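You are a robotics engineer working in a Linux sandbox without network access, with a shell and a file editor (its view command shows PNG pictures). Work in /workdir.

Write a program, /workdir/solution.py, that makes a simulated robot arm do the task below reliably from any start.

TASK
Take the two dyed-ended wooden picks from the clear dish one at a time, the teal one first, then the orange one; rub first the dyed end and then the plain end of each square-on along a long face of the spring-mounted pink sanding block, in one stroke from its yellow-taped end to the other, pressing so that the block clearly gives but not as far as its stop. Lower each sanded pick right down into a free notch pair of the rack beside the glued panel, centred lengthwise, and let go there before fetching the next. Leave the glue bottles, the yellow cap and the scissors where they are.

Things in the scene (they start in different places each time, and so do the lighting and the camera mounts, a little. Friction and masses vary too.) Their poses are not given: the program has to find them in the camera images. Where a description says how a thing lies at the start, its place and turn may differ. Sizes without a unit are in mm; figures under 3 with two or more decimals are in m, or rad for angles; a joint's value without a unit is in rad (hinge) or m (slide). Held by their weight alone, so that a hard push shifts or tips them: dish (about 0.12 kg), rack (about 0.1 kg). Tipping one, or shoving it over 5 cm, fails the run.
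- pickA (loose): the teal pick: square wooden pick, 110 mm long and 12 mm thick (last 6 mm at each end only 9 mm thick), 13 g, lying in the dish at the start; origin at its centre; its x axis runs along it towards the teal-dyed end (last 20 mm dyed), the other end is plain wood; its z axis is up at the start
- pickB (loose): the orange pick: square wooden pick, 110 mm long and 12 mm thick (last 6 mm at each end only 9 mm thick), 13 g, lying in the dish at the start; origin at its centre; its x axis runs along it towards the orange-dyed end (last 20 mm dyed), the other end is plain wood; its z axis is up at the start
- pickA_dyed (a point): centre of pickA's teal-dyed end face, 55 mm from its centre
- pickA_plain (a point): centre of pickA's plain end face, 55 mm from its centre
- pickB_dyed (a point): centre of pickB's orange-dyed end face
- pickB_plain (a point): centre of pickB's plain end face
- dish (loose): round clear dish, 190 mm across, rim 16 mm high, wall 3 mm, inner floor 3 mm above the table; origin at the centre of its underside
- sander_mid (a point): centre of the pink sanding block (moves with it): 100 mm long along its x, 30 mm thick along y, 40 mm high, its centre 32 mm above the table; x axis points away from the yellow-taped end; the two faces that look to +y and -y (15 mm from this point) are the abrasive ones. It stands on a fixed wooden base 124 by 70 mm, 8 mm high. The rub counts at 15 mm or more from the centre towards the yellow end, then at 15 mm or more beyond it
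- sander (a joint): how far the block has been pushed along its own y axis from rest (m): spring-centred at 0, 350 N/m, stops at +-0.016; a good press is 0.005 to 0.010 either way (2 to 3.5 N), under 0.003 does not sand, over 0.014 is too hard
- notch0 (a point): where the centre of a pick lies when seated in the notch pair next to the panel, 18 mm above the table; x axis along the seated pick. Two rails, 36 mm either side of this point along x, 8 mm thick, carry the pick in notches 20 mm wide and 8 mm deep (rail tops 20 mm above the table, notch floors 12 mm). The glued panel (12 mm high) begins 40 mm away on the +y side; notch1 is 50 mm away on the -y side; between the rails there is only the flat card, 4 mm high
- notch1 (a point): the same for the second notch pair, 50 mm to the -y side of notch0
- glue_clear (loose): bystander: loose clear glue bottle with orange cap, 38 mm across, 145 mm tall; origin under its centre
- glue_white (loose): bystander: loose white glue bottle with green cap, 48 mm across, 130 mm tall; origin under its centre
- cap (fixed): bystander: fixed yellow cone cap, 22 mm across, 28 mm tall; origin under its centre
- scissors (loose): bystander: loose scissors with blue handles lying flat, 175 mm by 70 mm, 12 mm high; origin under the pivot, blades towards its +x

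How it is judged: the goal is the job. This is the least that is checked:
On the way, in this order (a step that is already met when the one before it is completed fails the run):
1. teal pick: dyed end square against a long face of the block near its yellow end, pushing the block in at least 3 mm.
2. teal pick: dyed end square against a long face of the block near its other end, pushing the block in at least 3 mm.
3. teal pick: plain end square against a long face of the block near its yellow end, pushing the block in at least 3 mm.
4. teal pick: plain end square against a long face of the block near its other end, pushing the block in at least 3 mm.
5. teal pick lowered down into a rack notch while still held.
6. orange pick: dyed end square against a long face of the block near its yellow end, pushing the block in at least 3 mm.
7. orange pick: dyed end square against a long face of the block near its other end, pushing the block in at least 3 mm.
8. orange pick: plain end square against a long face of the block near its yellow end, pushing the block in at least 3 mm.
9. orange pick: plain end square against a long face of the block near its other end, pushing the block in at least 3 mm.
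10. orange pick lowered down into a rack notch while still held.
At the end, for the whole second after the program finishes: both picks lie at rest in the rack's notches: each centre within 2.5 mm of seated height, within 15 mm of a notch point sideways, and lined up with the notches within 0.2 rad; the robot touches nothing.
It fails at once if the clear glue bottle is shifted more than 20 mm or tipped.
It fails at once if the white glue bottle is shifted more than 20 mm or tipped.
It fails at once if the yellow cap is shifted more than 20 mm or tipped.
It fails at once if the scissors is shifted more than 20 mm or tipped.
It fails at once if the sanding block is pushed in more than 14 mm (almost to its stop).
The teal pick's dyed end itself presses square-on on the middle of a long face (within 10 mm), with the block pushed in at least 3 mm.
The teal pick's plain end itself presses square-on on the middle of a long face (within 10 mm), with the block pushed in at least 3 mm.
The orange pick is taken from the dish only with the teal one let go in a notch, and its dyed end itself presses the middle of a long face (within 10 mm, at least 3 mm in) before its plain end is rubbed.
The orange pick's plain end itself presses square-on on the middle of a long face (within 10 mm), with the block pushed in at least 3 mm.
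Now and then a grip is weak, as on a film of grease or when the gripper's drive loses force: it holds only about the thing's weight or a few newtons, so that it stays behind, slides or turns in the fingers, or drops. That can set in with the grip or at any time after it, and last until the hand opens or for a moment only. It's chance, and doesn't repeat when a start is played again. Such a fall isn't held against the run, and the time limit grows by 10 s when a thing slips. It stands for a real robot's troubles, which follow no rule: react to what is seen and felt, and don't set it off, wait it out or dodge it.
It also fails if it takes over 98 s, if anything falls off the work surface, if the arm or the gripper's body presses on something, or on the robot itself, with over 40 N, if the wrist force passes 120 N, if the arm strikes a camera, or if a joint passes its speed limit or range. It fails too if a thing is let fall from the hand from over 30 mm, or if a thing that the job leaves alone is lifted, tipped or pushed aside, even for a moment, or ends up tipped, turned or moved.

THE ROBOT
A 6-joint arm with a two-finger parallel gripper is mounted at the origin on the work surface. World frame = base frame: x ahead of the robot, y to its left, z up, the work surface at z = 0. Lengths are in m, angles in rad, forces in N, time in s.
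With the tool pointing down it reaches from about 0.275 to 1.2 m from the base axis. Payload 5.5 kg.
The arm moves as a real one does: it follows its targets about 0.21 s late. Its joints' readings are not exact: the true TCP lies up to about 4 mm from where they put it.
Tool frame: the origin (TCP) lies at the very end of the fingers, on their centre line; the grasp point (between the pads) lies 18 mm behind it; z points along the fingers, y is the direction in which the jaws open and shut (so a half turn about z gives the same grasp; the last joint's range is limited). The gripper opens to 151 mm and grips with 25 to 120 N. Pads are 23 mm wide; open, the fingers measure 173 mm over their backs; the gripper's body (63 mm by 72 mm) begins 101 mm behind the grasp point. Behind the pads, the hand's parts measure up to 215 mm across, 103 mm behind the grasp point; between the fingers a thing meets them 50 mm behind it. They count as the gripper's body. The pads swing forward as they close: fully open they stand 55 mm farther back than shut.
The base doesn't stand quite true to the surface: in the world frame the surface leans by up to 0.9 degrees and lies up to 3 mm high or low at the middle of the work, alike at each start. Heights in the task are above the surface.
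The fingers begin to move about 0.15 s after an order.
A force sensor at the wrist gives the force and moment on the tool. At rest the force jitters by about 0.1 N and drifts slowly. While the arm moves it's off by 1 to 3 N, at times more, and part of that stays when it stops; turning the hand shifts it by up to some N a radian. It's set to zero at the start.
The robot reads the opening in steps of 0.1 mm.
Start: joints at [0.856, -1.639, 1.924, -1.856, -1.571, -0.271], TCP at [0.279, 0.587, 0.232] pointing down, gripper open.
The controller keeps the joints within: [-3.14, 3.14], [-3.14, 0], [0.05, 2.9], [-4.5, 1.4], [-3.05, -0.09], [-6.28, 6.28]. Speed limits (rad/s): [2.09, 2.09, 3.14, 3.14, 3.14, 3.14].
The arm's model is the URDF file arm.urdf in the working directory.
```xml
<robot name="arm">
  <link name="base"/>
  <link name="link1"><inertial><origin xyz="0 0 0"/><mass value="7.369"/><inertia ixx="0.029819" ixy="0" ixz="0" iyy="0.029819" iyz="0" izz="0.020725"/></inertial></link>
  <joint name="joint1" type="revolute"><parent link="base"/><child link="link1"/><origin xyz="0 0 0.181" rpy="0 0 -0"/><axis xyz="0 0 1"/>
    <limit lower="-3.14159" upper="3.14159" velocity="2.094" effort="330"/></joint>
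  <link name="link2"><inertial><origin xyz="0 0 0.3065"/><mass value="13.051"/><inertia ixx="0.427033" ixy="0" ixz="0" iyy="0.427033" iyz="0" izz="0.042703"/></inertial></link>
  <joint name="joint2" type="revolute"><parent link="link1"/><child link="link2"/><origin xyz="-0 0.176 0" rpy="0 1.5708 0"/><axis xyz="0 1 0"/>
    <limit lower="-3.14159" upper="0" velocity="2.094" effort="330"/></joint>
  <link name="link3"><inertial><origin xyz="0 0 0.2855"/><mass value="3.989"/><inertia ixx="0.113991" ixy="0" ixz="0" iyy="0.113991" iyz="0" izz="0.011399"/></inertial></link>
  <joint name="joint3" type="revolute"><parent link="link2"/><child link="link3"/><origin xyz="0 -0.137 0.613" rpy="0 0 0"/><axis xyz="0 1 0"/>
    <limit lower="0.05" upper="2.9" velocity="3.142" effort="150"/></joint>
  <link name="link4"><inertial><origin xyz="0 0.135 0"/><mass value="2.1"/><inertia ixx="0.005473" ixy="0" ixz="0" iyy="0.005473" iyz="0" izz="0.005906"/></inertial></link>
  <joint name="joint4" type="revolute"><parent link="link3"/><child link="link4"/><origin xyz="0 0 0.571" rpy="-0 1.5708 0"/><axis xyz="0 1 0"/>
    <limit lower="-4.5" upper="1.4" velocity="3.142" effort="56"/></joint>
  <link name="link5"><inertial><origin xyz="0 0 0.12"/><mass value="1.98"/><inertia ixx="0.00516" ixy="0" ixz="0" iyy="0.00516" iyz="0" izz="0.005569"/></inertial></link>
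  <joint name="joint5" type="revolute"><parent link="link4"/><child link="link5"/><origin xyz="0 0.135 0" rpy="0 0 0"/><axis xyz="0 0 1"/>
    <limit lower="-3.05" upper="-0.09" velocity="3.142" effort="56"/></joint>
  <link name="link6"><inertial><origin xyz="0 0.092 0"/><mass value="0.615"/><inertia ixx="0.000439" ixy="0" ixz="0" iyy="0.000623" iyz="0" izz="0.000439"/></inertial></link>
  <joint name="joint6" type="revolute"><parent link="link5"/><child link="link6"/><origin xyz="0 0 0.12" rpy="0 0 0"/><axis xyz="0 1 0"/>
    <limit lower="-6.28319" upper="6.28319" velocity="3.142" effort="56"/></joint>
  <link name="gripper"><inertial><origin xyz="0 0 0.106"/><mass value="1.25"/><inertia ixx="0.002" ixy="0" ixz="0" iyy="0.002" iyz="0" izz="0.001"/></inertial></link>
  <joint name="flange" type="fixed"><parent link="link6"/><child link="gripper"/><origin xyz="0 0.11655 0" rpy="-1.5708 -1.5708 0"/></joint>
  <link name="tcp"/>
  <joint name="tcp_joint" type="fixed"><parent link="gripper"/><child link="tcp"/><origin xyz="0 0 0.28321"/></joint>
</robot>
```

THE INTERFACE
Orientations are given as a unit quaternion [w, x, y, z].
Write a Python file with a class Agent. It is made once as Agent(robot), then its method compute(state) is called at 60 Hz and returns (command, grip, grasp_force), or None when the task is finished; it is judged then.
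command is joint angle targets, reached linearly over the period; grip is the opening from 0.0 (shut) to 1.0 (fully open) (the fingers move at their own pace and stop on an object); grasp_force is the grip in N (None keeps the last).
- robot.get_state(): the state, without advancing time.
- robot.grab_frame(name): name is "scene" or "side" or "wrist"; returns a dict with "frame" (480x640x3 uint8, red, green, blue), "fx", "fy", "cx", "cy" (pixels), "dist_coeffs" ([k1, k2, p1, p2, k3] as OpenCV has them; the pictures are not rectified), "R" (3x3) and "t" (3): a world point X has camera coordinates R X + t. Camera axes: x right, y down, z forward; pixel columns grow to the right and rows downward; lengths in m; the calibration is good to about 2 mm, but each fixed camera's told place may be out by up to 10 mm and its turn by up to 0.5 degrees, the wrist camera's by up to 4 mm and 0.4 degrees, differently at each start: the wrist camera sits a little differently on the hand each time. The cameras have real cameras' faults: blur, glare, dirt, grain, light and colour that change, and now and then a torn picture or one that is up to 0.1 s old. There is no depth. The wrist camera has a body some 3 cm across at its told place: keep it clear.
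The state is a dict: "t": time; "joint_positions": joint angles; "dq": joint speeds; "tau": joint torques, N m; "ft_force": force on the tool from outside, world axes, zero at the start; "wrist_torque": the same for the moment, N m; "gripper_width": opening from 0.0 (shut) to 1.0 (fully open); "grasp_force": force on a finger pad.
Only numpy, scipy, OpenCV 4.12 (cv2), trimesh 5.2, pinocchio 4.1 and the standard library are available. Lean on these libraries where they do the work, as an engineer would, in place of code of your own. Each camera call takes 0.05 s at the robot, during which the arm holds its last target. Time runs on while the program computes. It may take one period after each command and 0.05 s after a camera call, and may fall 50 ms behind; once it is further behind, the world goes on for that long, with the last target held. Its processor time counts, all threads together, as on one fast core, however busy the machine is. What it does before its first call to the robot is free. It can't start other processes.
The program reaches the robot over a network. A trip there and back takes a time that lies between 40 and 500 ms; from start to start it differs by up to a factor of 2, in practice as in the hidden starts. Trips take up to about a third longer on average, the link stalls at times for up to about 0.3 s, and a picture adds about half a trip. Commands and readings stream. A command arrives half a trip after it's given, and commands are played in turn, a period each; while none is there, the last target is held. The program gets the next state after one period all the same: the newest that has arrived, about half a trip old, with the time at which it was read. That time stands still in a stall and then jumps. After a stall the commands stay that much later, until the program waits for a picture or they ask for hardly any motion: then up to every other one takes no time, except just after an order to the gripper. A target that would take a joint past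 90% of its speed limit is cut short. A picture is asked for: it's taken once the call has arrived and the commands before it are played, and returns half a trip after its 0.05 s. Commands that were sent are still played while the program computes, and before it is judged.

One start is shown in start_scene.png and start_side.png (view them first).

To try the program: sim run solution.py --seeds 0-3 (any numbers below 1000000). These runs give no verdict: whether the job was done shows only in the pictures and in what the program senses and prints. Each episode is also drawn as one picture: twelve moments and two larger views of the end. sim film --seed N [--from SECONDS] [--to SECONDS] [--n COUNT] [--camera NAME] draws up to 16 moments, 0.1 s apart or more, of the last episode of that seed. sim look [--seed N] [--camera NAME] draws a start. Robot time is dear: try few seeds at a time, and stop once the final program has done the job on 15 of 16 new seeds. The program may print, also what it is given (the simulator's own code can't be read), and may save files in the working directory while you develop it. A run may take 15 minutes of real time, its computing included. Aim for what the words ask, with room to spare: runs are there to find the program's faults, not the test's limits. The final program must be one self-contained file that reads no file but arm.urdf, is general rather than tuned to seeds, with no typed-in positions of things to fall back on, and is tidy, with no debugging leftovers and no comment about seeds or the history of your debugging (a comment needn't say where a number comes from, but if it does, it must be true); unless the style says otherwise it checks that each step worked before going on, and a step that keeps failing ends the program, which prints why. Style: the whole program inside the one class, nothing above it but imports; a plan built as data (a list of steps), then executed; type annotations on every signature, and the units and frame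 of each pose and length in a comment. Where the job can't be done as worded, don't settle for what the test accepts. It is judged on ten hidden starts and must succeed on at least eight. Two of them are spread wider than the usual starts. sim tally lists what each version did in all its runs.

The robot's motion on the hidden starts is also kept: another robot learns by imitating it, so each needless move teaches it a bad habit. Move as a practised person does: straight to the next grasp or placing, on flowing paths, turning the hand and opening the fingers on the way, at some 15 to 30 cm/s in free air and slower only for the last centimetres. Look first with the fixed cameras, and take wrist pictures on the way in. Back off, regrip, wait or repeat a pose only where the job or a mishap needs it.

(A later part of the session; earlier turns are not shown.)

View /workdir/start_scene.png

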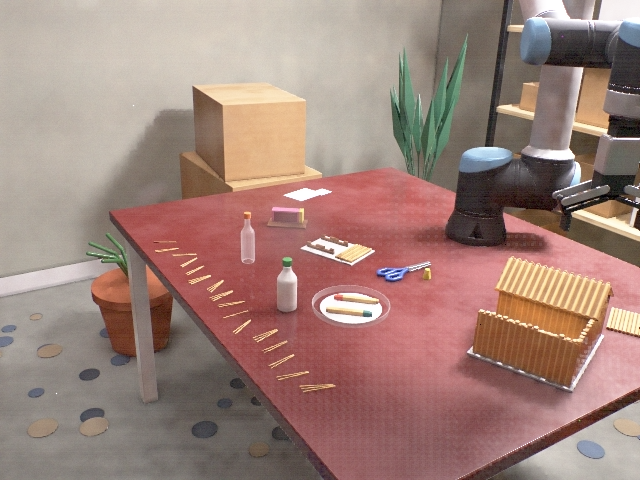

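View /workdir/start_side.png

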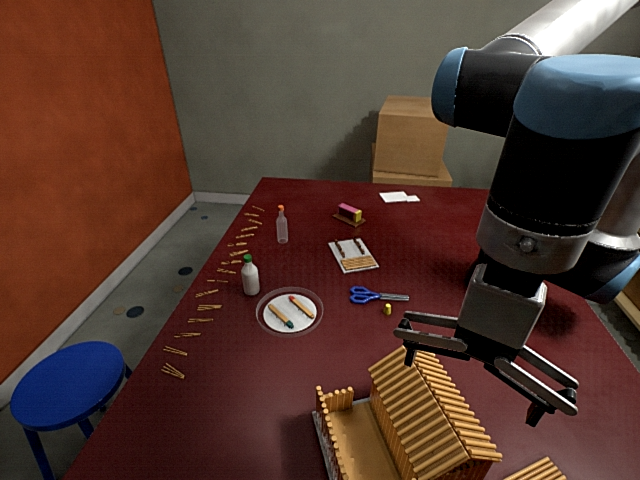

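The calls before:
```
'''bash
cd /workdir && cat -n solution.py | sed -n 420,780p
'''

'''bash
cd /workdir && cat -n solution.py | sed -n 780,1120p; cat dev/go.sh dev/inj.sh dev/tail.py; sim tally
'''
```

```text
   420	    def choose_grasp(self, pick: str) -> tuple[float, float, float]:
   421	        """Place along the pick, TCP depth under its axis and opening (m) that keep the fingers off other things."""
   422	        lying, costs = self.frame(self.poses[pick]), {}
   423	        for along, opening in product((0, 0.012, -0.012, 0.025, -0.025, 0.04, -0.04), (self.OPENING, 0.02)):
   424	            tips = self.apply(lying, [(along + x, side * (opening / 2 + y), 0) for x in np.linspace(-0.013, 0.013, 10)
   425	                                      for y in np.linspace(-0.001, 0.012, 6) for side in (1, -1)])
   426	            depth = min((tips[:, 2] - self.relief(tips, pick)).min() - 0.001, self.GRASP_DEPTH)
   427	            cost = 10 * (self.GRASP_DEPTH - depth) + abs(along) + 0.005 * (opening < self.OPENING)
   428	            costs[along, max(depth, -0.002), opening] = cost
   429	        return min(costs, key=costs.get)
   430	
   431	    def choose_faces(self) -> tuple[int, int]:
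   432	        """The faces for the two ends that leave the hand room and take the least travel and turning."""
   433	        costs, obstacles = {}, self.obstacles()
   434	        for faces in product((1, -1), repeat=2):
   435	            strokes = [np.array([self.rub_pose(end, face, x, depth, self.RUB_HEIGHT)
   436	                                 for x in np.linspace(*self.STROKE, 6) for depth in (-self.STAND_OFF, self.PRESS)])
   437	                       for end, face in zip(("dyed", "plain"), faces)]
   438	            travel = self.lengths(np.array([self.target, strokes[0][0]])).sum() + 0.2 * (faces[0] == faces[1])
   439	            costs[faces] = travel + 2 * sum(self.crowding(stroke, obstacles).max() for stroke in strokes)  # m of path
   440	        return min(costs, key=costs.get)
   441	
   442	    def obstacles(self) -> np.ndarray:
   443	        """What stands higher than the rack, but for the sander, as cylinders: x, y, radius, top in m, world."""
   444	        rows = [(*self.poses[name][:2], radius, self.ground(self.poses[name]) + height) for name, radius, height in (
   445	            ("glue_white", 0.024, 0.13), ("glue_clear", 0.019, 0.145), ("cap", 0.011, 0.028))]
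   446	        for pick in set(self.DYES) - {self.held}:
   447	            points = self.apply(self.frame(self.poses[pick]), [(x, 0, 0.006) for x in np.linspace(-0.05, 0.05, 6)])
   448	            rows += [(x, y, 0.006, z) for x, y, z in points]
   449	        return np.vstack([rows, self.house])
   450	
   451	    def crowding(self, poses: np.ndarray, obstacles: np.ndarray) -> np.ndarray:
   452	        """For each hand pose: 0 with MARGIN to spare from the obstacles, 1 touching one, more inside it."""
   453	        body = np.array(self.HAND + (self.HELD_PICK if self.held else ()))
   454	        centres = (poses[:, :1] + 1j * poses[:, 1:2]) + np.exp(1j * poses[:, 3:4]) * (body[:, 0] + 1j * body[:, 1])
   455	        beside = np.abs(centres[..., None] - obstacles[:, 0] - 1j * obstacles[:, 1]) - body[:, 2:3] - obstacles[:, 2]
   456	        over = (poses[:, 2:3] + body[:, 3])[..., None] - obstacles[:, 3]
   457	        room = np.maximum(beside, 2 * over + 0.01).min((1, 2))
   458	        return (1 - room / self.MARGIN).clip(0) ** 2
   459	
   460	    def ground(self, place: Sequence[float]) -> float:
   461	        """Height of the table (m, world) under place (m, world), from the things measured so far."""
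   462	        known = np.array([self.poses[name][:3] for name in self.measured - set(self.DYES)]).reshape(-1, 3)
   463	        if not len(known):
   464	            return 0.0
   465	        weights = 1 / (np.linalg.norm(known[:, :2] - place[:2], axis=1) + 0.02) ** 3
   466	        return float(np.average(known[:, 2], weights=weights))
   467	
   468	    def relief(self, points: np.ndarray, pick: str) -> np.ndarray:
   469	        """Height (m, world) of what lies under the points (m, world), leaving out that pick."""
   470	        heights = np.full(len(points), self.ground(points.mean(0)))
   471	        for name in ({"dish", "rack", "sander", "scissors"} | self.measured) - {pick}:
   472	            local = self.apply(np.linalg.inv(self.frame(self.poses[name][:4])), points)[:, :2]
   473	            base = self.poses[name][2] if name in self.measured else self.ground(self.poses[name])
   474	            if name == "dish":
   475	                radius = np.linalg.norm(local, axis=1)
   476	                tops = [(radius < 0.096, 0.003), ((radius > 0.091) & (radius < 0.096), 0.016)]
   477	            else:
   478	                tops = [(((local >= part.corners.min(0)[:2]) & (local <= part.corners.max(0)[:2])).all(1),
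   479	                         part.corners[0, 2]) for part in self.shapes[name]]
   480	            for inside, top in tops:
   481	                heights[inside] = np.maximum(heights[inside], base + top)
   482	        return heights
   483	
   484	    def resting(self, pose: np.ndarray, pick: str) -> np.ndarray:
   485	        """The pick's pose with the height and pitch at which it would rest there."""
   486	        x = np.linspace(-0.05, 0.05, 41)
   487	        heights = self.relief(self.apply(self.frame(pose[:4]), np.outer(x, (1, 0, 0))), pick)
   488	        slopes = np.array(sorted(np.linspace(-0.6, 0.6, 121), key=abs))
   489	        centres = (heights - np.outer(slopes, x)).max(1)
   490	        best = int(np.argmin(centres + 0.002 * np.abs(slopes)))
   491	        return np.array([*pose[:2], centres[best] + self.HALF_THICKNESS, pose[3], -np.arctan(slopes[best]), 0.0])
   492	
   493	    # ---------------------------------------------------------------- motion
   494	
   495	    def hand(self, joints: Sequence[float] | None = None) -> np.ndarray:
   496	        """The hand frame (4x4, m, world) at those joint angles, or else at the ones last read."""
   497	        joints = np.array(self.state["joint_positions"] if joints is None else joints)
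   498	        pin.framesForwardKinematics(self.model, self.data, joints)
   499	        return self.data.oMf[self.tcp].homogeneous @ self.FLIP
   500	
   501	    def command(self, pose: np.ndarray) -> None:
   502	        """Aim the joints at a hand pose close to the last one."""
   503	        goal = self.frame(pose) @ self.FLIP
   504	        for _ in range(2):
   505	            error = pin.log6(np.linalg.inv(self.hand(self.joints) @ self.FLIP) @ goal).vector
   506	            jacobian = pin.computeFrameJacobian(self.model, self.data, self.joints, self.tcp)
   507	            self.joints = self.joints + np.linalg.solve(jacobian, error)
   508	        self.target = np.array(pose)
   509	
   510	    def lengths(self, path: np.ndarray) -> np.ndarray:
   511	        """Lengths (m) between successive hand poses, turning included."""
   512	        return np.linalg.norm(np.diff(path, axis=0) * (1, 1, 1, self.TURN_RADIUS, 0.3), axis=1)
   513	
   514	    def rounded(self, corners: np.ndarray, blends: Sequence[float], count: int) -> tuple[np.ndarray, np.ndarray]:
   515	        """Hand poses along the corners, each cut over its blend (m), count to a piece; the leg each lies on."""
   516	        legs, u = np.maximum(self.lengths(corners), 1e-9), np.linspace(0, 1, count + 1)[1:, None]
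   517	        path, leg = [corners[:1]], [0]
   518	        for i in range(1, len(corners) - 1):
   519	            before, after = (corners[i] + (corners[j] - corners[i]) * min(blends[i - 1] / legs[min(i, j)], 0.49)
   520	                             for j in (i - 1, i + 1))
   521	            path += [path[-1][-1] * (1 - u) + before * u,
   522	                     before * (1 - u) ** 2 + corners[i] * 2 * u * (1 - u) + after * u ** 2]
   523	            leg += [i - 1] * (count + count // 2) + [i] * (count - count // 2)
   524	        path.append(path[-1][-1] * (1 - u) + corners[-1] * u)
   525	        return np.vstack(path), np.array(leg + [len(legs) - 1] * count)
   526	
   527	    def move(self, legs: list[tuple[np.ndarray, float]], blend: float | Sequence[float]) -> Iterator[None]:
   528	        """Run through (hand pose, m/s on the way there) without stopping, cutting corners over blend m."""
   529	        corners = np.array([self.target] + [pose for pose, _ in legs])
   530	        path, leg = self.rounded(corners, np.broadcast_to(blend, len(legs) - 1), 60)
   531	        steps = np.maximum(self.lengths(path), 1e-9)
   532	        heading = np.diff(path[:, :3], axis=0) / steps[:, None]
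   533	        bend = np.linalg.norm(np.diff(heading, axis=0), axis=1) * 2 / (steps[1:] + steps[:-1])
   534	        limit = np.array([speed for _, speed in legs])[leg] ** 2
   535	        limit = np.minimum(limit, np.pad(1.5 * self.ACCELERATION / (bend + 1e-9), 1))
   536	        gain = 2 * self.ACCELERATION * np.append(0, np.cumsum(steps))
   537	        speed = np.sqrt(np.minimum(np.minimum.accumulate(limit - gain) + gain,
   538	                                   np.minimum.accumulate((limit + gain)[::-1])[::-1] - gain).clip(0))
   539	        times = np.append(0, np.cumsum(2 * steps / (speed[1:] + speed[:-1] + 1e-9)))
   540	        t, pace = 0.0, 1.0
   541	        while t < times[-1] and pace > 0:
   542	            t += pace * self.PERIOD
   543	            self.command(np.array([np.interp(t, times, column) for column in path.T]))
   544	            yield
   545	            if self.fingers_empty():
   546	                pace -= 0.1
   547	        self.check_hold()
   548	
   549	    def travel(self, goal: np.ndarray) -> Iterator[None]:
   550	        """Rise clear and go to a hand pose over the things, by the shortest way that leaves room."""
   551	        start = self.target
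   552	        if self.lengths(np.array([start, goal]))[0] < 0.001:
   553	            return
   554	        lifted = np.array([*start[:2], max(start[2], self.ground(start) + self.CRUISE), *start[3:]])
   555	        if np.linalg.norm(goal[:2] - start[:2]) < 0.03 and abs(goal[3] - start[3]) < 0.1:
   556	            routes = [[np.array([*start[:2], goal[2], *start[3:]]), goal] if goal[2] > start[2] + 0.015 else [goal]]
   557	        else:
   558	            lead = [lifted] if lifted[2] - start[2] > 0.015 else []
   559	            aside = np.array([start[1] - goal[1], goal[0] - start[0], 0, 0, 0])
   560	            aside /= np.linalg.norm(aside) + 1e-9
   561	            halfway = np.array([*(start[:2] + goal[:2]) / 2, max(lifted[2], goal[2]), *(start[3:] + goal[3:]) / 2])
   562	            routes = [lead + [halfway, goal]]
   563	            for share, shift, rise in product((-0.15, 0.15), (0, 0.05, -0.05, 0.1, -0.1), (0, 0.05, 0.11)):
   564	                routes.append(lead + [halfway + share * (goal - start) * (1, 1, 0, 1, 1) + shift * aside + (0, 0, rise, 0, 0), goal])
   565	            routes.append([np.array([*pose[:2], max(0.2, start[2] + 0.01), *pose[3:]]) for pose in (start, goal)] + [goal])
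   566	        blends = [[0.03 if np.allclose(pose[:2], start[:2]) else 0.1 for pose in route[:-1]] for route in routes]
   567	        obstacles, costs = self.obstacles(), []
   568	        for route, blend in zip(routes, blends):
   569	            path = self.rounded(np.array([start] + route), blend, 24 // len(route))[0]
   570	            crowding = self.crowding(path, obstacles)
   571	            costs.append(self.lengths(path) @ (1 + 3 * crowding[1:]) + crowding.max() + 0.01 * len(route))  # m
   572	        best = int(np.argmin(costs))
   573	        yield from self.move([(pose, self.FAST) for pose in routes[best]], blends[best])
   574	
   575	    def settle(self, tolerance: float) -> Iterator[None]:
   576	        """Wait, a second at most, until the hand is within tolerance (m) of its target."""
   577	        for _ in range(60):
   578	            ends = [self.apply(T, [(0.1, 0, 0), (-0.1, 0, 0)]) for T in (self.hand(), self.frame(self.target))]
   579	            if np.linalg.norm(ends[0] - ends[1], axis=1).max() < tolerance:
   580	                return
   581	            yield
   582	            self.check_hold()
   583	
   584	    def lower(self, legs: list[tuple[np.ndarray, float]], creep: float) -> Iterator[None]:
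   585	        """Go down as Agent.move does, then creep m more; on contact, stay where the hand met it."""
   586	        def descent() -> Iterator[None]:
   587	            yield from self.move(legs, 0.015)
   588	            yield from self.settle(0.001 if creep else 0.003)
   589	            if creep:
   590	                yield from self.move([(self.target - (0, 0, creep, 0, 0), 0.003)], 0.0)
   591	
   592	        rest = self.state["ft_force"][2]
   593	        for _ in descent():
   594	            yield
   595	            moving = np.abs(self.state["dq"]).max() > 0.05  # the force reading is then several N off
   596	            if self.state["ft_force"][2] - rest > self.TOUCH * (1 + moving) or self.fingers_empty():
   597	                self.command(np.array([*self.hand()[:3, 3], *self.target[3:]]))
   598	                self.check_hold()
   599	                return
   600	
   601	    def set_fingers(self, opening: float, passing: float, dwell: float) -> Iterator[None]:
   602	        """Order an opening (m); wait, 1.5 s at most, until the pads pass a width (m), and dwell s more."""
   603	        self.opening = opening
   604	        until = self.state["t"] + 1.5
   605	        while self.state["t"] < until:
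   606	            yield
   607	            if (self.width() - passing) * (opening - passing) > 0:
   608	                until = min(until, self.state["t"] + dwell)
   609	
   610	    # ---------------------------------------------------------------- finding things
   611	
   612	    def look(self) -> Generator[None, None, View]:
   613	        """Take a wrist picture once the hand is still; returns its View, the hand masked out."""
   614	        yield from self.settle(0.002)
   615	        view = self.rectify(self.robot.grab_frame("wrist"))
   616	        view.T = self.mount_error @ view.T
   617	        gap = self.width() / 2
   618	        for side in (1, -1):
   619	            for x, y, z in (((-0.013, 0.015), (gap - 0.002, gap + 0.013), (-0.001, 0.05)),  # m, hand frame: finger
   620	                            ((-0.02, 0.022), (gap + 0.004, gap + 0.03), (0.055, 0.13)),  # its links
   621	                            ((-0.03, 0.024), (0, 0.04), (0.125, 0.19))):  # the body
   622	                corners = np.array(list(product(x, y, z))) * (1, side, 1)
   623	                pixels = self.project(replace(view, T=self.mount_error @ self.mount), np.eye(4), corners)
   624	                cv2.fillConvexPoly(view.clear, cv2.convexHull(np.int32(pixels)), 0)
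   625	        return view
   626	
   627	    def calibrate(self, view: View) -> None:
   628	        """Find how the wrist camera really sits from the outline of the fully open fingers."""
   629	        self.mount = view.T @ self.hand()
   630	        points, along = [], []
   631	        for side in (1, -1):
   632	            for a, b in np.array(self.FINGER_OUTLINE) * (1, side, 1) / 1000:
   633	                count = int(np.linalg.norm(b - a) / 0.0015) + 1
   634	                points += list(np.linspace(a, b, count))
   635	                along += [side * (b - a) / np.linalg.norm(b - a)] * count
   636	        told = self.mount @ self.FLIP
   637	        edges = self.Edges(self.apply(told, points), np.array(along) @ told[:3, :3].T,
   638	                           np.tile((-1.0, -0.6, -0.4), (len(points), 1)))
   639	        view = replace(view, T=np.eye(4))
   640	        start = self.scan(view, edges, np.zeros(6), np.mgrid[-5:6, -5:6, -5:6].reshape(3, -1).T / 1000)
   641	        error, share = self.fit(view, edges, np.zeros(6), [0.002] * 6, start, (4, 2, 2))
   642	        if share < 0.45:
   643	            raise self.Mishap("the wrist camera does not show the fingers")
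   644	        self.mount_error = self.frame(error)
   645	
   646	    def sight(self, name: str) -> None:
   647	        """Place a thing, and with the dish the picks, from the fixed cameras' pictures of the start."""
   648	        turns, step, radius = self.SEARCH[name]
   649	        earlier = list(takewhile(name.__ne__, self.SEARCH))
   650	        taken = [(self.centre(other), radius + self.SEARCH[other][2]) for other in earlier]
   651	        taken += [(place, 0.08) for place in self.misses.get(name, [])]
   652	        scores, sightings = self.spot(self.overview, name, turns, step, taken, earlier)
   653	        self.poses[name] = np.append(np.average(sightings, 0, np.maximum(scores, 0.01) ** 2), (0, 0))
   654	        if name == "dish":
   655	            self.poses.update(self.spot_in_dish(self.overview, sightings, list(self.DYES), 0.003))
   656	
   657	    def centre(self, name: str) -> np.ndarray:
   658	        """The (x, y) in m, world, of the thing's bulk: for the scissors that is their handles."""
   659	        return self.apply(self.frame(self.poses[name]), (-0.05 * (name == "scissors"), 0, 0))[:2]
   660	
   661	    def spot(self, views: list[View], name: str, turns: int, step: float, taken: list[tuple[np.ndarray, float]],
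   662	             others: list[str]) -> tuple[list[float], list[np.ndarray]]:
   663	        """Score and pose of a thing in each fixed view, searched on a grid of step m.
   664	
   665	        It is not in the taken circles (m, world), and hues that the others account for count less.
   666	        """
   667	        near, yaws = np.array(self.WORK_CENTRE), np.arange(turns) * 2 * np.pi / turns
   668	        maps = [self.hue_map(view, name, step, others) if name in self.HUES
   669	                else self.match(view, name, near, self.WORK_REACH, yaws, step, self.TABLE) for view in views]
   670	        maps = [self.loosen(m, round(0.012 / step)).clip(0) for m in maps]
   671	        scores = np.sqrt((maps[0] + 0.15) * (maps[1] + 0.15))
   672	        grid = self.grid(scores.shape[1:], near, step)[..., :2]
   673	        free = np.ones(scores.shape[1:])
   674	        for centre, radius in taken:
   675	            free[np.linalg.norm(grid - centre, axis=2) < radius] = 0
   676	        merits, found = [], []
   677	        for lead in [scores] * (2 if turns > 1 else 4) + (maps if name in self.HUES else []):
   678	            guess = self.peak(lead * free, near, yaws, step)[1]
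   679	            distance = np.linalg.norm(grid - guess[:2], axis=2)
   680	            hint = scores[:, distance < step].max()
   681	            free[distance < 0.04] = 0
   682	            if turns > 1 and name in self.HUES:
   683	                both = sum(self.loosen(self.match(view, name, guess, 0.03, yaws, 0.005, self.TABLE), 2) for view in views)
   684	                guess = self.peak(both, guess, yaws, 0.005)[1]
   685	            fine = guess[3] + (np.linspace(-0.2, 0.2, 7) if turns > 1 else np.zeros(1))
   686	            hits = [self.peak(self.match(view, name, guess, 0.024, fine, 0.003, self.TABLE), guess, fine, 0.003)
   687	                    for view in views]
   688	            found.append(([score for score, _ in hits], [pose for _, pose in hits]))
   689	            merits.append(0.5 * hint + sum(found[-1][0]))
   690	        return found[int(np.argmax(merits))]
   691	
   692	    def spot_in_dish(self, views: list[View], dishes: list[np.ndarray], picks: list[str],
   693	                     step: float) -> dict[str, np.ndarray]:
   694	        """Poses of picks lying apart on the dish's paper, given the dish's pose in each view; step in m."""
   695	        yaws, rise, scores = np.arange(36) * np.pi / 18, np.array([0, 0, 0.009]), dict.fromkeys(picks, 0.0)
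   696	        for view, dish in zip(views, dishes):
   697	            paper = np.zeros_like(view.clear)
   698	            rim = self.project(view, self.frame(dish), 0.94 * self.shapes["dish"][0].corners)
   699	            cv2.fillConvexPoly(paper, cv2.convexHull(np.int32(rim.round())), 1)
   700	            for pick in picks:
   701	                layers = self.match(replace(view, clear=view.clear & paper), pick, dish[:3] + rise, 0.054, yaws, step, self.PAPER)
   702	                scores[pick] += self.loosen(layers, 1)
   703	        near, totals, choices = self.poses["dish"][:3] + rise, [], []
   704	        for order in permutations(picks):
   705	            free, total, poses = np.ones(scores[order[0]].shape[1:]), 0.0, {}
   706	            for pick in order:
   707	                score, pose = self.peak(scores[pick] * free, near, yaws, step)
   708	                local = self.apply(np.linalg.inv(self.frame(pose)), self.grid(free.shape, near, step))
   709	                free[np.abs(local[..., 1]) < 0.018] = 0
   710	                total, poses[pick] = total + score, np.append(pose, (0, 0))
   711	            totals.append(total)
   712	            choices.append(poses)
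   713	        return choices[int(np.argmax(totals))]
   714	
   715	    def find_house(self, views: list[View]) -> np.ndarray:
   716	        """Cylinders (as in Agent.obstacles) that fill the tall space both fixed cameras see as wood."""
   717	        grid = np.mgrid[0.1:0.9:0.02, -0.8:0.8:0.02, 0.02:0.21:0.02].transpose(1, 2, 3, 0)  # m, world
   718	        table_top = self.grid((30, 20), np.array(self.WORK_CENTRE), 0.02)
   719	        filled = np.ones(grid.shape[:3], bool)
   720	        for view in views:
   721	            tone = cv2.blur(view.colour, (5, 5))
   722	            green_over_blue = tone[..., 2] - tone[..., 1] / 2
   723	            table = self.sample(green_over_blue, self.project(view, np.eye(4), table_top))
   724	            wood = np.uint8(green_over_blue > np.median(table) + 0.14)
   725	            wood = cv2.morphologyEx(wood, cv2.MORPH_OPEN, np.ones((15, 15)))
   726	            filled &= self.sample(wood, self.project(view, np.eye(4), grid), cv2.INTER_NEAREST) > 0
   727	        tops = np.where(filled.cumprod(2), grid[..., 2], 0).max(2)
   728	        tall = tops > 0.07
   729	        return np.c_[grid[:, :, 0, :2][tall], np.full(tall.sum(), 0.015), tops[tall] + 0.01]
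   730	
   731	    def locate(self, view: View, name: str) -> None:
   732	        """Measure the dish, sander or rack in a wrist picture; if it does not show, an earlier measurement stands."""
   733	        known = self.poses[name]
   734	        near = np.array([*known[:2], self.ground(known)])
   735	        close = np.linspace(-0.3, 0.3, 9)
   736	        for reach, step, turns in ((0.04, 0.002, np.append(close, close + np.pi)),
   737	                                   (0.12, 0.003, np.arange(48) * np.pi / 24)):
   738	            yaws = np.zeros(1) if name == "dish" else known[3] + turns
   739	            pose = self.peak(self.match(view, name, near, reach, yaws, step, self.TABLE), near, yaws, step)[1]
   740	            pose = np.append(pose, (0, 0))
   741	            if name == "sander" and not self.tape_shows(view, pose):
   742	                pose[3] += np.pi
   743	            pose, share = self.refine(view, name, pose, (0.01, 0.01, 0.005, 0.1, 0.003, 0.003), self.TABLE)
   744	            if share > 0.5:
   745	                break
   746	        else:
   747	            if name in self.measured:
   748	                return
   749	            raise self.Mishap(f"the wrist camera does not show the {name}")
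   750	        if name == "dish" and name not in self.measured:
   751	            for pick in set(self.DYES) - self.measured:
   752	                self.poses[pick][:3] += pose[:3] - known[:3]
   753	        self.poses[name] = pose
   754	        self.measured.add(name)
   755	
   756	    def tape_shows(self, view: View, pose: np.ndarray) -> bool:
   757	        """Whether the sander at that pose is yellower at its taped end than at the other."""
   758	        ends = [[(x, y, 0.052) for y in np.linspace(-0.008, 0.008, 9)] for x in (-0.044, 0.044)]  # m, sander frame
   759	        taped, other = self.sample(view.colour, self.project(view, self.frame(pose), ends))[..., 2].mean(1)
   760	        return bool(taped > other)
   761	
   762	    def confirm(self, view: View, name: str) -> None:
   763	        """As Agent.locate, for a thing that should be right here; if twice it is not, take the next best sighting."""
   764	        try:
   765	            self.locate(view, name)
   766	        except self.Mishap:
   767	            self.misses.setdefault(name, []).append(self.poses[name][:2])
   768	            if len(self.misses[name]) % 2 == 0:
   769	                self.sight(name)
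   770	            raise
   771	
   772	    def locate_pick(self, view: View, pick: str) -> None:
   773	        """Measure a lying pick in a wrist picture, after whatever it may be lying on."""
   774	        if self.in_dish(pick):
   775	            self.confirm(view, "dish")
   776	        else:
   777	            for name in {"rack", "sander"} - self.measured:
   778	                if np.linalg.norm(self.poses[name][:2] - self.poses[pick][:2]) < 0.14:
   779	                    with suppress(self.Mishap):
   780	                        self.locate(view, name)
```

```text
   780	                        self.locate(view, name)
   781	        if not self.measure_pick(view, pick, self.pick_candidates(view, pick)):
   782	            self.lost[pick] = self.lost.get(pick, -1) + 1
   783	            raise self.Mishap(f"the wrist camera does not show the {pick} pick")
   784	
   785	    def measure_pick(self, view: View, pick: str, candidates: Iterable[np.ndarray]) -> bool:
   786	        """Take the first candidate pose at which both the pick's edges and its own dye show; False if none does."""
   787	        spread = (0.01, 0.01, 0.0003, 0.1, 0.003, 0.001)
   788	        for pose in candidates:
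   789	            with suppress(self.Mishap):
   790	                for _ in range(2):
   791	                    pose, share = self.refine(view, pick, self.resting(pose, pick), spread, None)
   792	                if share > 0.45 and self.dye_shows(view, pick, pose):
   793	                    self.poses[pick] = pose
   794	                    self.measured.add(pick)
   795	                    self.lost.pop(pick, None)
   796	                    return True
   797	        return False
   798	
   799	    def pick_candidates(self, view: View, pick: str) -> Iterator[np.ndarray]:
   800	        """Poses at which the picture may show the lying pick, the likeliest first."""
   801	        known = self.poses[pick]
   802	        if pick not in self.lost:
   803	            on_paper = self.in_dish(pick)
   804	            yield self.spot_in_dish([view], [self.poses["dish"]], [pick], 0.002)[pick] if on_paper else known
   805	        near, yaws = np.array([*known[:2], self.ground(known) + 0.012]), np.arange(48) * np.pi / 24
   806	        scores = np.maximum(*(self.match(view, pick, near, 0.12, yaws, 0.003, ground) for ground in (self.TABLE, self.PAPER)))
   807	        for _ in range(6):
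   808	            pose = self.peak(scores, near, yaws, 0.003)[1]
   809	            k, v, u = np.unravel_index(scores.argmax(), scores.shape)
   810	            scores[np.arange(k - 3, k + 4) % len(yaws), max(v - 5, 0):v + 6, max(u - 5, 0):u + 6] = -1
   811	            eye = np.linalg.inv(view.T)[:3, 3]
   812	            pose[:3] = eye + (pose[:3] - eye) * (self.resting(pose, pick)[2] - eye[2]) / (pose[2] - eye[2])
   813	            yield np.append(pose, (0, 0))
   814	
   815	    def in_dish(self, pick: str) -> bool:
   816	        return bool(np.linalg.norm(self.poses[pick][:2] - self.poses["dish"][:2]) < 0.08)
   817	
   818	    def dye_sign(self, pick: str) -> float:
   819	        """+1 if the pick's dye is redder than wood, else -1."""
   820	        return float(np.sign(self.tone(self.DYES[pick])[1] - self.tone(self.WOOD)[1]))
   821	
   822	    def dye_shows(self, view: View, pick: str, pose: np.ndarray) -> bool:
   823	        """Whether the end of a pick at that pose differs from its wood as its own dye does, and from its surroundings."""
   824	        places = ((0.042, 0), (0.027, 0), (0.043, 0.013), (0.043, -0.013), (0.063, 0))  # m, pick frame
   825	        patches = [[(x + dx, y + dy, self.HALF_THICKNESS) for dx in (-0.003, 0, 0.003) for dy in (-0.002, 0.002)]
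   826	                   for x, y in places]
   827	        pixels = self.project(view, self.frame(pose), patches)
   828	        dye, wood, *around = self.sample(view.colour, pixels).mean(1)
   829	        apart = np.median(np.linalg.norm(around - dye, axis=1)) > 0.25 * np.linalg.norm(wood - dye)
   830	        visible = self.sample(view.clear, pixels[:2], cv2.INTER_NEAREST).all()
   831	        darker = dye[0] < wood[0]
   832	        return bool(visible and apart and darker and self.dye_sign(pick) * (dye - wood)[1] > self.LEAST_DYE)
   833	
   834	    def refine(self, view: View, name: str, guess: np.ndarray, spread: Sequence[float],
   835	               ground: tuple | None) -> tuple[np.ndarray, float]:
   836	        """Pose that lays the thing's edges on the picture, and the share of them that fit."""
   837	        pose, share = guess, 0.0
   838	        for ranges in ((5, 3), (2, 1.5)):
   839	            pose, share = self.fit(view, self.outline(view, name, self.frame(pose), ground), guess, spread, pose, ranges)
   840	        return pose, share
   841	
   842	    # ---------------------------------------------------------------- template matching
   843	
   844	    def overhead(self, view: View, image: np.ndarray, centre: np.ndarray, span: np.ndarray, step: float) -> np.ndarray:
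   845	        """The image laid on the level plane through centre (m, world), span cells of step m each way."""
   846	        H = view.K @ np.c_[view.T[:3, :2] * step, self.apply(view.T, centre - np.append(span, 0) * step)]
   847	        return cv2.warpPerspective(image, H, (2 * span + 1).tolist(), flags=cv2.INTER_LINEAR | cv2.WARP_INVERSE_MAP)
   848	
   849	    def hue_map(self, view: View, name: str, step: float, others: list[str]) -> np.ndarray:
   850	        """How far the thing's own hue stands out over the work area, laid out as by Agent.match."""
   851	        height, blur, tests = self.HUES[name]
   852	        span = np.int32(np.ceil(np.array(self.WORK_REACH) / step))
   853	        weight = np.ones(view.clear.shape, np.float32)
   854	        for other in others:
   855	            corners = np.vstack([part.corners for part in self.shapes[other]])
   856	            hull = cv2.convexHull(np.int32(self.project(view, self.frame(self.poses[other]), corners)))
   857	            cv2.fillConvexPoly(weight, hull, 0.7)
   858	        image, weight = (self.overhead(view, layer, np.add(self.WORK_CENTRE, (0, 0, height)), span, step)
   859	                         for layer in (view.colour, cv2.erode(weight, np.ones((9, 9)))))
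   860	        hue = (cv2.GaussianBlur(image, (0, 0), 1.0)[..., 1:] @ np.float32(tests).T).min(2)
   861	        hue = cv2.GaussianBlur(weight * (hue - cv2.blur(hue, (25, 25)).clip(0)).clip(0), (0, 0), blur / step)
   862	        return hue[None] / (hue.max() + 0.02)
   863	
   864	    def match(self, view: View, name: str, near: np.ndarray, reach: Any, yaws: np.ndarray, step: float,
   865	              ground: tuple) -> np.ndarray:
   866	        """Correlation [yaw, y, x] with the thing, on a grid of step within reach of near (all m, world).
   867	
   868	        What varies slowly over the picture, as glare and shade do, is taken out first.
   869	        """
   870	        parts, span = self.shapes[name], np.int32(np.ceil(np.broadcast_to(reach, 2) / step))
   871	        centre = near[:3] + (0, 0, np.mean([part.corners[0, 2] for part in parts]))
   872	        eye, shadows = np.linalg.inv(view.T)[:3, 3], []
   873	        for yaw in yaws:
   874	            T = self.frame((*near[:3], yaw))
   875	            rays = [self.apply(T, part.corners) - eye for part in parts]
   876	            shadows.append([(eye - centre + ray * (centre[2] - eye[2]) / ray[:, 2:])[:, :2] / step for ray in rays])
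   877	        width, rim = 0.015 / step, round(0.008 / step)
   878	        half = int(max(np.abs(s).max() for shadow in shadows for s in shadow)) + rim + 3
   879	        image = self.overhead(view, view.colour, centre, span + half, step)
   880	        clear = np.float32(self.overhead(view, view.clear, centre, span + half, step))[..., None]
   881	        slow = cv2.GaussianBlur(np.dstack([image * clear, clear]), (0, 0), width)
   882	        image = cv2.GaussianBlur((image - slow[..., :3] / (slow[..., 3:] + 1e-3)) * clear, (0, 0), 0.7)
   883	        energy, palette, scores = (image ** 2).sum(2) + 3e-4, self.palette(parts, ground) - self.tone(ground), []
   884	        for shadow in shadows:
   885	            points = np.vstack(shadow)
   886	            low, high = np.int32(np.floor(points.min(0))) - rim - 1, np.int32(np.ceil(points.max(0))) + rim + 1
   887	            size = high - low + 1
   888	            labels = self.paint(parts, [3 * (s - low) + 1 for s in shadow], 3 * size[::-1])
   889	            mask = cv2.dilate(np.float32(labels[1::3, 1::3] > 0), np.ones((2 * rim + 1,) * 2))
   890	            template = cv2.resize(palette.take(labels, 0), size.tolist(), interpolation=cv2.INTER_AREA)
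   891	            template -= cv2.GaussianBlur(template, (0, 0), width, borderType=cv2.BORDER_CONSTANT)
   892	            if name == "dish":  # the picks in its middle are not part of its shape
   893	                mask -= cv2.erode(mask, cv2.getStructuringElement(cv2.MORPH_ELLIPSE, (6 * rim + 1,) * 2), borderValue=0)
   894	            template = cv2.GaussianBlur(template, (0, 0), 0.7) * mask[..., None]
   895	            (u0, v0), (u1, v1) = half + low, half + high + 2 * span + 1
   896	            overlap = cv2.matchTemplate(image[v0:v1, u0:u1], template / np.linalg.norm(template), cv2.TM_CCORR)
   897	            scores.append(overlap / np.sqrt(cv2.matchTemplate(energy[v0:v1, u0:u1], mask, cv2.TM_CCORR)))
   898	        return np.array(scores)
   899	
   900	    @staticmethod
   901	    def grid(shape: tuple[int, int], near: np.ndarray, step: float) -> np.ndarray:
   902	        """The place (m, world) of each cell of a layer of Agent.match."""
   903	        v, u = np.indices(shape)
   904	        return near[:3] + step * np.dstack([u - shape[1] // 2, v - shape[0] // 2, np.zeros(shape)])
   905	
   906	    @staticmethod
   907	    def loosen(scores: np.ndarray, cells: int) -> np.ndarray:
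   908	        """Scores of Agent.match with their peaks widened, since the cameras disagree a little."""
   909	        return np.array([0.9 * cv2.dilate(layer, np.ones((2 * cells + 1,) * 2)) + 0.1 * layer for layer in scores])
   910	
   911	    @staticmethod
   912	    def peak(scores: np.ndarray, near: np.ndarray, yaws: np.ndarray, step: float) -> tuple[float, np.ndarray]:
   913	        """The best score of Agent.match and its pose."""
   914	        k, v, u = np.unravel_index(scores.argmax(), scores.shape)
   915	        shift = (np.array([u, v]) - np.array(scores.shape[:0:-1]) // 2) * step
   916	        return float(scores[k, v, u]), np.array([*(near[:2] + shift), near[2], yaws[k]])
   917	
   918	    # ---------------------------------------------------------------- edge fitting
   919	
   920	    def outline(self, view: View, name: str, T: np.ndarray, ground: tuple | None) -> Edges:
   921	        """The edges that the thing shows at T (4x4, m) on a ground of that colour (None: unknown)."""
   922	        parts = self.shapes[name]
   923	        pixels = [self.project(view, T, part.corners) for part in parts]
   924	        origin = np.floor(np.vstack(pixels).min(0)) - 3
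   925	        size = np.int32(np.minimum(np.vstack(pixels).max(0) - origin + 4, 700) * 3)
   926	        labels = self.paint(parts, [3 * (p - origin) for p in pixels], size[::-1])
   927	        points, along, owner = [], [], []
   928	        for i, part in enumerate(parts):
   929	            silhouette = cv2.convexHull(np.float32(pixels[i]), returnPoints=False).ravel()
   930	            rings = (silhouette, np.arange(len(part.corners) // 2))
   931	            for a, b in {tuple(sorted(pair)) for ring in rings for pair in zip(ring, np.roll(ring, 1))}:
   932	                count, line = int(np.linalg.norm(pixels[i][a] - pixels[i][b]) / 3.5), part.corners[b] - part.corners[a]
   933	                points += list(part.corners[a] + np.outer((np.arange(count) + 1) / (count + 1), line))
   934	                along += [line / np.linalg.norm(line)] * count
   935	                owner += [i] * count
   936	        points, along = np.array(points), np.array(along)
   937	        centre, normal = self.across(view, T, points, along)
   938	        before, after = (self.sample(labels, 3 * (centre + shift * normal - origin), cv2.INTER_NEAREST).astype(int)
   939	                         for shift in (-0.8, 0.8))
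   940	        palette = self.palette(parts, ground or self.TABLE)
   941	        change = palette[after] - palette[before]
   942	        keep = (((before - 1) // 2 == owner) | ((after - 1) // 2 == owner)) & (np.linalg.norm(change, axis=1) > 0.1)
   943	        keep &= self.sample(view.clear, centre, cv2.INTER_NEAREST) > 0
   944	        if keep.sum() < 10:
   945	            raise self.Mishap(f"too little of the {name} is in view")
   946	        if ground is None:
   947	            change[(before == 0) | (after == 0)] = 0
   948	        return self.Edges(points[keep], along[keep], change[keep])
   949	
   950	    def across(self, view: View, T: np.ndarray, points: np.ndarray, along: np.ndarray) -> tuple[np.ndarray, np.ndarray]:
   951	        """Pixels of edge points (m, in the frame T) and the edges' unit normals in the picture."""
   952	        centre = self.project(view, T, points)
   953	        normal = (self.project(view, T, points + 1e-4 * along) - centre) @ [[0, 1], [-1, 0]]
   954	        return centre, normal / np.linalg.norm(normal, axis=1, keepdims=True)
   955	
   956	    def contrast(self, view: View, edges: Edges, centre: np.ndarray, normal: np.ndarray, shifts: np.ndarray) -> np.ndarray:
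   957	        """Edge strength [point, shift] at shifts (px) along the normals."""
   958	        steps = np.stack([shifts - 0.8, shifts + 0.8], 1)[None, :, :, None, None] * normal[:, None, None, None]
   959	        sideways = np.array([[-1], [0], [1]]) * (normal @ [[0, 1], [-1, 0]])[:, None, None, None]
   960	        tones = self.sample(view.colour, centre[:, None, None, None] + steps + sideways).mean(3)
   961	        change, size = tones[:, :, 1] - tones[:, :, 0], np.linalg.norm(edges.change, axis=1, keepdims=True)
   962	        signed = np.einsum("nsc,nc->ns", change, edges.change / np.maximum(size, 1e-6))
   963	        return np.where(size > 0, signed.clip(0), np.linalg.norm(change, axis=2))
   964	
   965	    def scan(self, view: View, edges: Edges, pose: np.ndarray, offsets: np.ndarray) -> np.ndarray:
   966	        """The pose moved by whichever of the offsets (m, same frame) lays the edges on the most contrast."""
   967	        centre, normal = self.across(view, self.frame(pose), edges.points, edges.along)
   968	        slope = [((self.project(view, self.frame(pose + d), edges.points) - centre) * normal).sum(1) * 1000
   969	                 for d in np.eye(3, 6) / 1000]
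   970	        shifts = np.int32((offsets @ slope).round())
   971	        reach = np.abs(shifts).max()
   972	        strength = self.contrast(view, edges, centre, normal, np.arange(-reach, reach + 1.0))
   973	        strength = cv2.GaussianBlur(np.minimum(strength, 0.3), (9, 1), 1.5)
   974	        return pose + np.pad(offsets[strength[np.arange(len(centre)), shifts + reach].sum(1).argmax()], (0, 3))
   975	
   976	    def fit(self, view: View, edges: Edges, prior: np.ndarray, spread: Sequence[float], pose: np.ndarray,
   977	            ranges: Sequence[float]) -> tuple[np.ndarray, float]:
   978	        """Robustly move the pose onto the edges found within each range (px); also the share that fit.
   979	
   980	        The pose is expected within about spread (m, rad) of prior.
   981	        """
   982	        spread = np.array(spread)
   983	        for reach in ranges:
   984	            shifts = np.arange(-reach - 1, reach + 1.1, 0.5)
   985	            centre, normal = self.across(view, self.frame(pose), edges.points, edges.along)
   986	            strength = self.contrast(view, edges, centre, normal, shifts)
   987	            best = (strength * np.exp(-0.5 * (shifts / (1.5 * reach)) ** 2))[:, 2:-2].argmax(1) + 2
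   988	            crest = strength * (np.abs(shifts - shifts[best, None]) <= 1)
   989	            crest = (crest - 0.6 * crest.max(1, keepdims=True)).clip(0) + 1e-9
   990	            miss = -(crest * shifts).sum(1) / crest.sum(1)
   991	            height = strength[np.arange(len(best)), best]
   992	            weight = (height / (0.6 * np.median(height) + 0.01)).clip(0, 1) ** 2
   993	            J = np.stack([((self.project(view, self.frame(pose + d), edges.points) - centre) * normal).sum(1) * 100
   994	                          for d in np.diag(spread / 100)], 1)
   995	            change = np.zeros(6)
   996	            for scale in np.geomspace(reach, max(0.6, reach / 4), 5):
   997	                weighted = J.T * (weight / (1 + ((miss + J @ change) / scale) ** 2) ** 2)
   998	                change = -np.linalg.solve(weighted @ J + np.eye(6), weighted @ miss + (pose - prior) / spread)
   999	            pose = pose + change * spread
  1000	        shifts = np.arange(-6, 6.1, 0.5)
  1001	        strength = self.contrast(view, edges, *self.across(view, self.frame(pose), edges.points, edges.along), shifts)
  1002	        return pose, float(np.mean(strength[:, np.abs(shifts) <= 1].max(1) > 0.9 * strength.max(1) + 0.001))
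  1003	
  1004	    # ---------------------------------------------------------------- pictures and shapes
  1005	
  1006	    def rectify(self, shot: dict) -> View:
  1007	        K = np.array([[shot["fx"], 0, shot["cx"]], [0, shot["fy"], shot["cy"]], [0, 0, 1]])
  1008	        image, T = shot["frame"], np.eye(4)
  1009	        if np.any(shot["dist_coeffs"]):
  1010	            image = cv2.undistort(image, K, np.array(shot["dist_coeffs"]))
  1011	        T[:3, :3], T[:3, 3] = shot["R"], shot["t"]
  1012	        return self.View(self.tone(image), np.pad(np.ones(np.subtract(image.shape[:2], 12), np.uint8), 6), K, T)
  1013	
  1014	    @staticmethod
  1015	    def tone(rgb: Any) -> np.ndarray:
  1016	        """Log brightness and two log colour ratios (red to green, yellow to blue), which shade hardly changes."""
  1017	        return np.log(np.float32(rgb) + 30) @ np.float32([[0.2, 0.2, 0.2], [1, -1, 0], [0.5, 0.5, -1]]).T
  1018	
  1019	    def build_shapes(self) -> dict[str, list[Part]]:
  1020	        """What each thing looks like. All sizes here are in mm, in the thing's frame."""
  1021	        def prism(outline: Any, z: tuple, top: tuple, side: tuple | None) -> Agent.Part:
  1022	            corners = [(x, y, height) for height in z[::-1] for x, y in outline]
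  1023	            return self.Part(np.array(corners) / 1000, self.tone(top), self.tone(side or top))
  1024	
  1025	        def box(x: tuple, y: tuple, z: tuple, top: tuple, side: tuple | None = None) -> Agent.Part:
  1026	            return prism([(x[0], y[0]), (x[1], y[0]), (x[1], y[1]), (x[0], y[1])], z, top, side)
  1027	
  1028	        def disc(radius: float, z: tuple, top: tuple) -> Agent.Part:
  1029	            angles = np.linspace(0, 2 * np.pi, 36, endpoint=False)
  1030	            return prism(radius * np.c_[np.cos(angles), np.sin(angles)], z, top, None)
  1031	
  1032	        rail, white, clear = (165, 108, 80), (215, 215, 208), (175, 125, 130)
  1033	        shapes = {
  1034	            "dish": [disc(76, (3, 3.01), self.PAPER)],
  1035	            "sander": [box((-62.2, 62.2), (-35.2, 35.2), (0, 8), (200, 140, 88), (140, 90, 60)),
  1036	                       box((-38.5, 50.4), (-15.3, 15.3), (12, 52), (250, 160, 220), (130, 60, 85)),
  1037	                       box((-51, -38.5), (-16, 16), (12, 52), (250, 235, 95), (200, 180, 60))],
  1038	            "rack": [box((-62.6, 62.6), (-78.6, 102.5), (0, 4), self.PAPER),
  1039	                     box((-55.6, 55.6), (40, 96.5), (7, 9), (218, 172, 102))],
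  1040	            "glue_white": [disc(24, (0, 85), white), disc(12, (85, 110), white), disc(13, (110, 130), (60, 160, 85))],
  1041	            "glue_clear": [disc(19, (0, 95), clear), disc(9, (95, 125), clear), disc(11, (125, 145), (245, 135, 70))],
  1042	            "cap": [disc(10, (0, 28), (225, 200, 70))],
  1043	            "scissors": [box((-10, 90), (-8, 8), (0, 4), (170, 170, 175)), box((-80, -20), (-30, 30), (0, 12), (85, 90, 180))],
  1044	        }
  1045	        for x in ((-39.7, -32.3), (32.3, 39.7)):
  1046	            shapes["rack"].append(box(x, (-73, 23), (4, 12), rail))
  1047	            shapes["rack"] += [box(x, y, (12, 20), rail) for y in ((-73, -60), (-40, -10), (10, 23))]
  1048	        for pick, dye in self.DYES.items():
  1049	            thin, thick = (-4.5, 4.5), (-6, 6)
  1050	            shapes[pick] = [box((-55, -49), thin, thin, self.WOOD), box((49, 55), thin, thin, dye),
  1051	                            box((-49, 35), thick, thick, self.WOOD), box((35, 49), thick, thick, dye)]
  1052	        return shapes
  1053	
  1054	    def palette(self, parts: list[Part], ground: tuple) -> np.ndarray:
  1055	        """The tone of each label of Agent.paint."""
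  1056	        return np.array([self.tone(ground)] + [tone for part in parts for tone in (part.side, part.top)])
  1057	
  1058	    @staticmethod
  1059	    def paint(parts: list[Part], pixels: list[np.ndarray], size: np.ndarray) -> np.ndarray:
  1060	        """Label picture of parts with corners at those pixels: 0 ground, 2i + 1 sides, 2i + 2 top of part i."""
  1061	        labels = np.zeros(size, np.uint8)
  1062	        for _, is_top, i in sorted((part.corners[0, 2], top, i) for i, part in enumerate(parts) for top in (0, 1)):
  1063	            points = np.int32((pixels[i] * 16).round())
  1064	            points = points[:len(points) // 2] if is_top else cv2.convexHull(points)
  1065	            cv2.fillConvexPoly(labels, points, 2 * i + 1 + is_top, shift=4)
  1066	        return labels
  1067	
  1068	    def project(self, view: View, T: np.ndarray, points: Any) -> np.ndarray:
  1069	        """Pixels of points (m) given in the frame T (4x4, frame to world)."""
  1070	        rays = self.apply(view.T @ T, points) @ view.K.T
  1071	        return rays[..., :2] / rays[..., 2:]
  1072	
  1073	    @staticmethod
  1074	    def sample(image: np.ndarray, pixels: np.ndarray, mode: int = cv2.INTER_LINEAR) -> np.ndarray:
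  1075	        grid = np.float32(pixels).reshape(len(pixels), -1, 2)
  1076	        return cv2.remap(image, grid, None, mode).reshape(pixels.shape[:-1] + image.shape[2:])
  1077	
  1078	    @staticmethod
  1079	    def frame(pose: Sequence[float]) -> np.ndarray:
  1080	        """The 4x4 matrix (m) of a pose."""
  1081	        yaw, pitch, roll = (*map(float, pose[3:]), 0.0, 0.0)[:3]
  1082	        T = np.eye(4)
  1083	        T[:3, :3], T[:3, 3] = pin.rpy.rpyToMatrix(roll, pitch, yaw), pose[:3]
  1084	        return T
  1085	
  1086	    @staticmethod
  1087	    def apply(T: np.ndarray, points: Any) -> np.ndarray:
  1088	        """Points (m) moved by the 4x4 matrix T."""
  1089	        return np.asarray(points) @ T[:3, :3].T + T[:3, 3]
  1090	
  1091	    @staticmethod
  1092	    def wrap(angle: float) -> float:
  1093	        return (angle + np.pi) % (2 * np.pi) - np.pi
cd /workdir; cat solution.py dev/logtail.py $2 > dev/logged.py; sim run dev/logged.py --seeds $1
cd /workdir; (cat solution.py dev/logtail.py dev/inj.py; echo "FAULTS=$2") > dev/inj_$1.py; sim run dev/inj_$1.py --seeds $1 | grep -v -e drawn -e printed -e '^    dish' -e '^    rack' -e '^    sander'| cut -c1-130; rm dev/inj_$1.py
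version 1, dev/cap.py: 80 runs, on seeds 0-79; peak wrist force 0 N, highest fall 0 mm, largest shift of a thing to be left alone 0 mm
version 2, dev/e1.py: 1 runs, on seeds 1; peak wrist force 2 N, highest fall 0 mm, largest shift of a thing to be left alone 0 mm
version 3, dev/logged.py: 2 runs, on seeds 0-1; peak wrist force 92 N, highest fall 0 mm, largest shift of a thing to be left alone 0 mm
version 4, dev/logged.py: 6 runs, on seeds 1-6; peak wrist force 120 N, highest fall 0 mm, largest shift of a thing to be left alone 1 mm
version 5, dev/logged.py: 4 runs, on seeds 4-7; peak wrist force 13 N, highest fall 0 mm, largest shift of a thing to be left alone 0 mm
version 6, dev/logged.py: 4 runs, on seeds 0-3; peak wrist force 11 N, highest fall 0 mm, largest shift of a thing to be left alone 0 mm
version 7, dev/logged.py: 2 runs, on seeds 8-9; peak wrist force 12 N, highest fall 51 mm, largest shift of a thing to be left alone 0 mm
version 8, dev/inj_10.py: 1 runs, on seeds 10; peak wrist force 11 N, highest fall 0 mm, largest shift of a thing to be left alone 0 mm
version 9, dev/inj_11.py: 1 runs, on seeds 11; peak wrist force 98 N, highest fall 25 mm, largest shift of a thing to be left alone 0 mm
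version 10, dev/logged.py: 1 runs, on seeds 12; peak wrist force 12 N, highest fall 1 mm, largest shift of a thing to be left alone 0 mm
version 11, dev/logged.py: 8 runs, on seeds 100-107; peak wrist force 17 N, highest fall 0 mm, largest shift of a thing to be left alone 0 mm
The program as it stands hasn't run.
cat: dev/tail.py: No such file or directory
```

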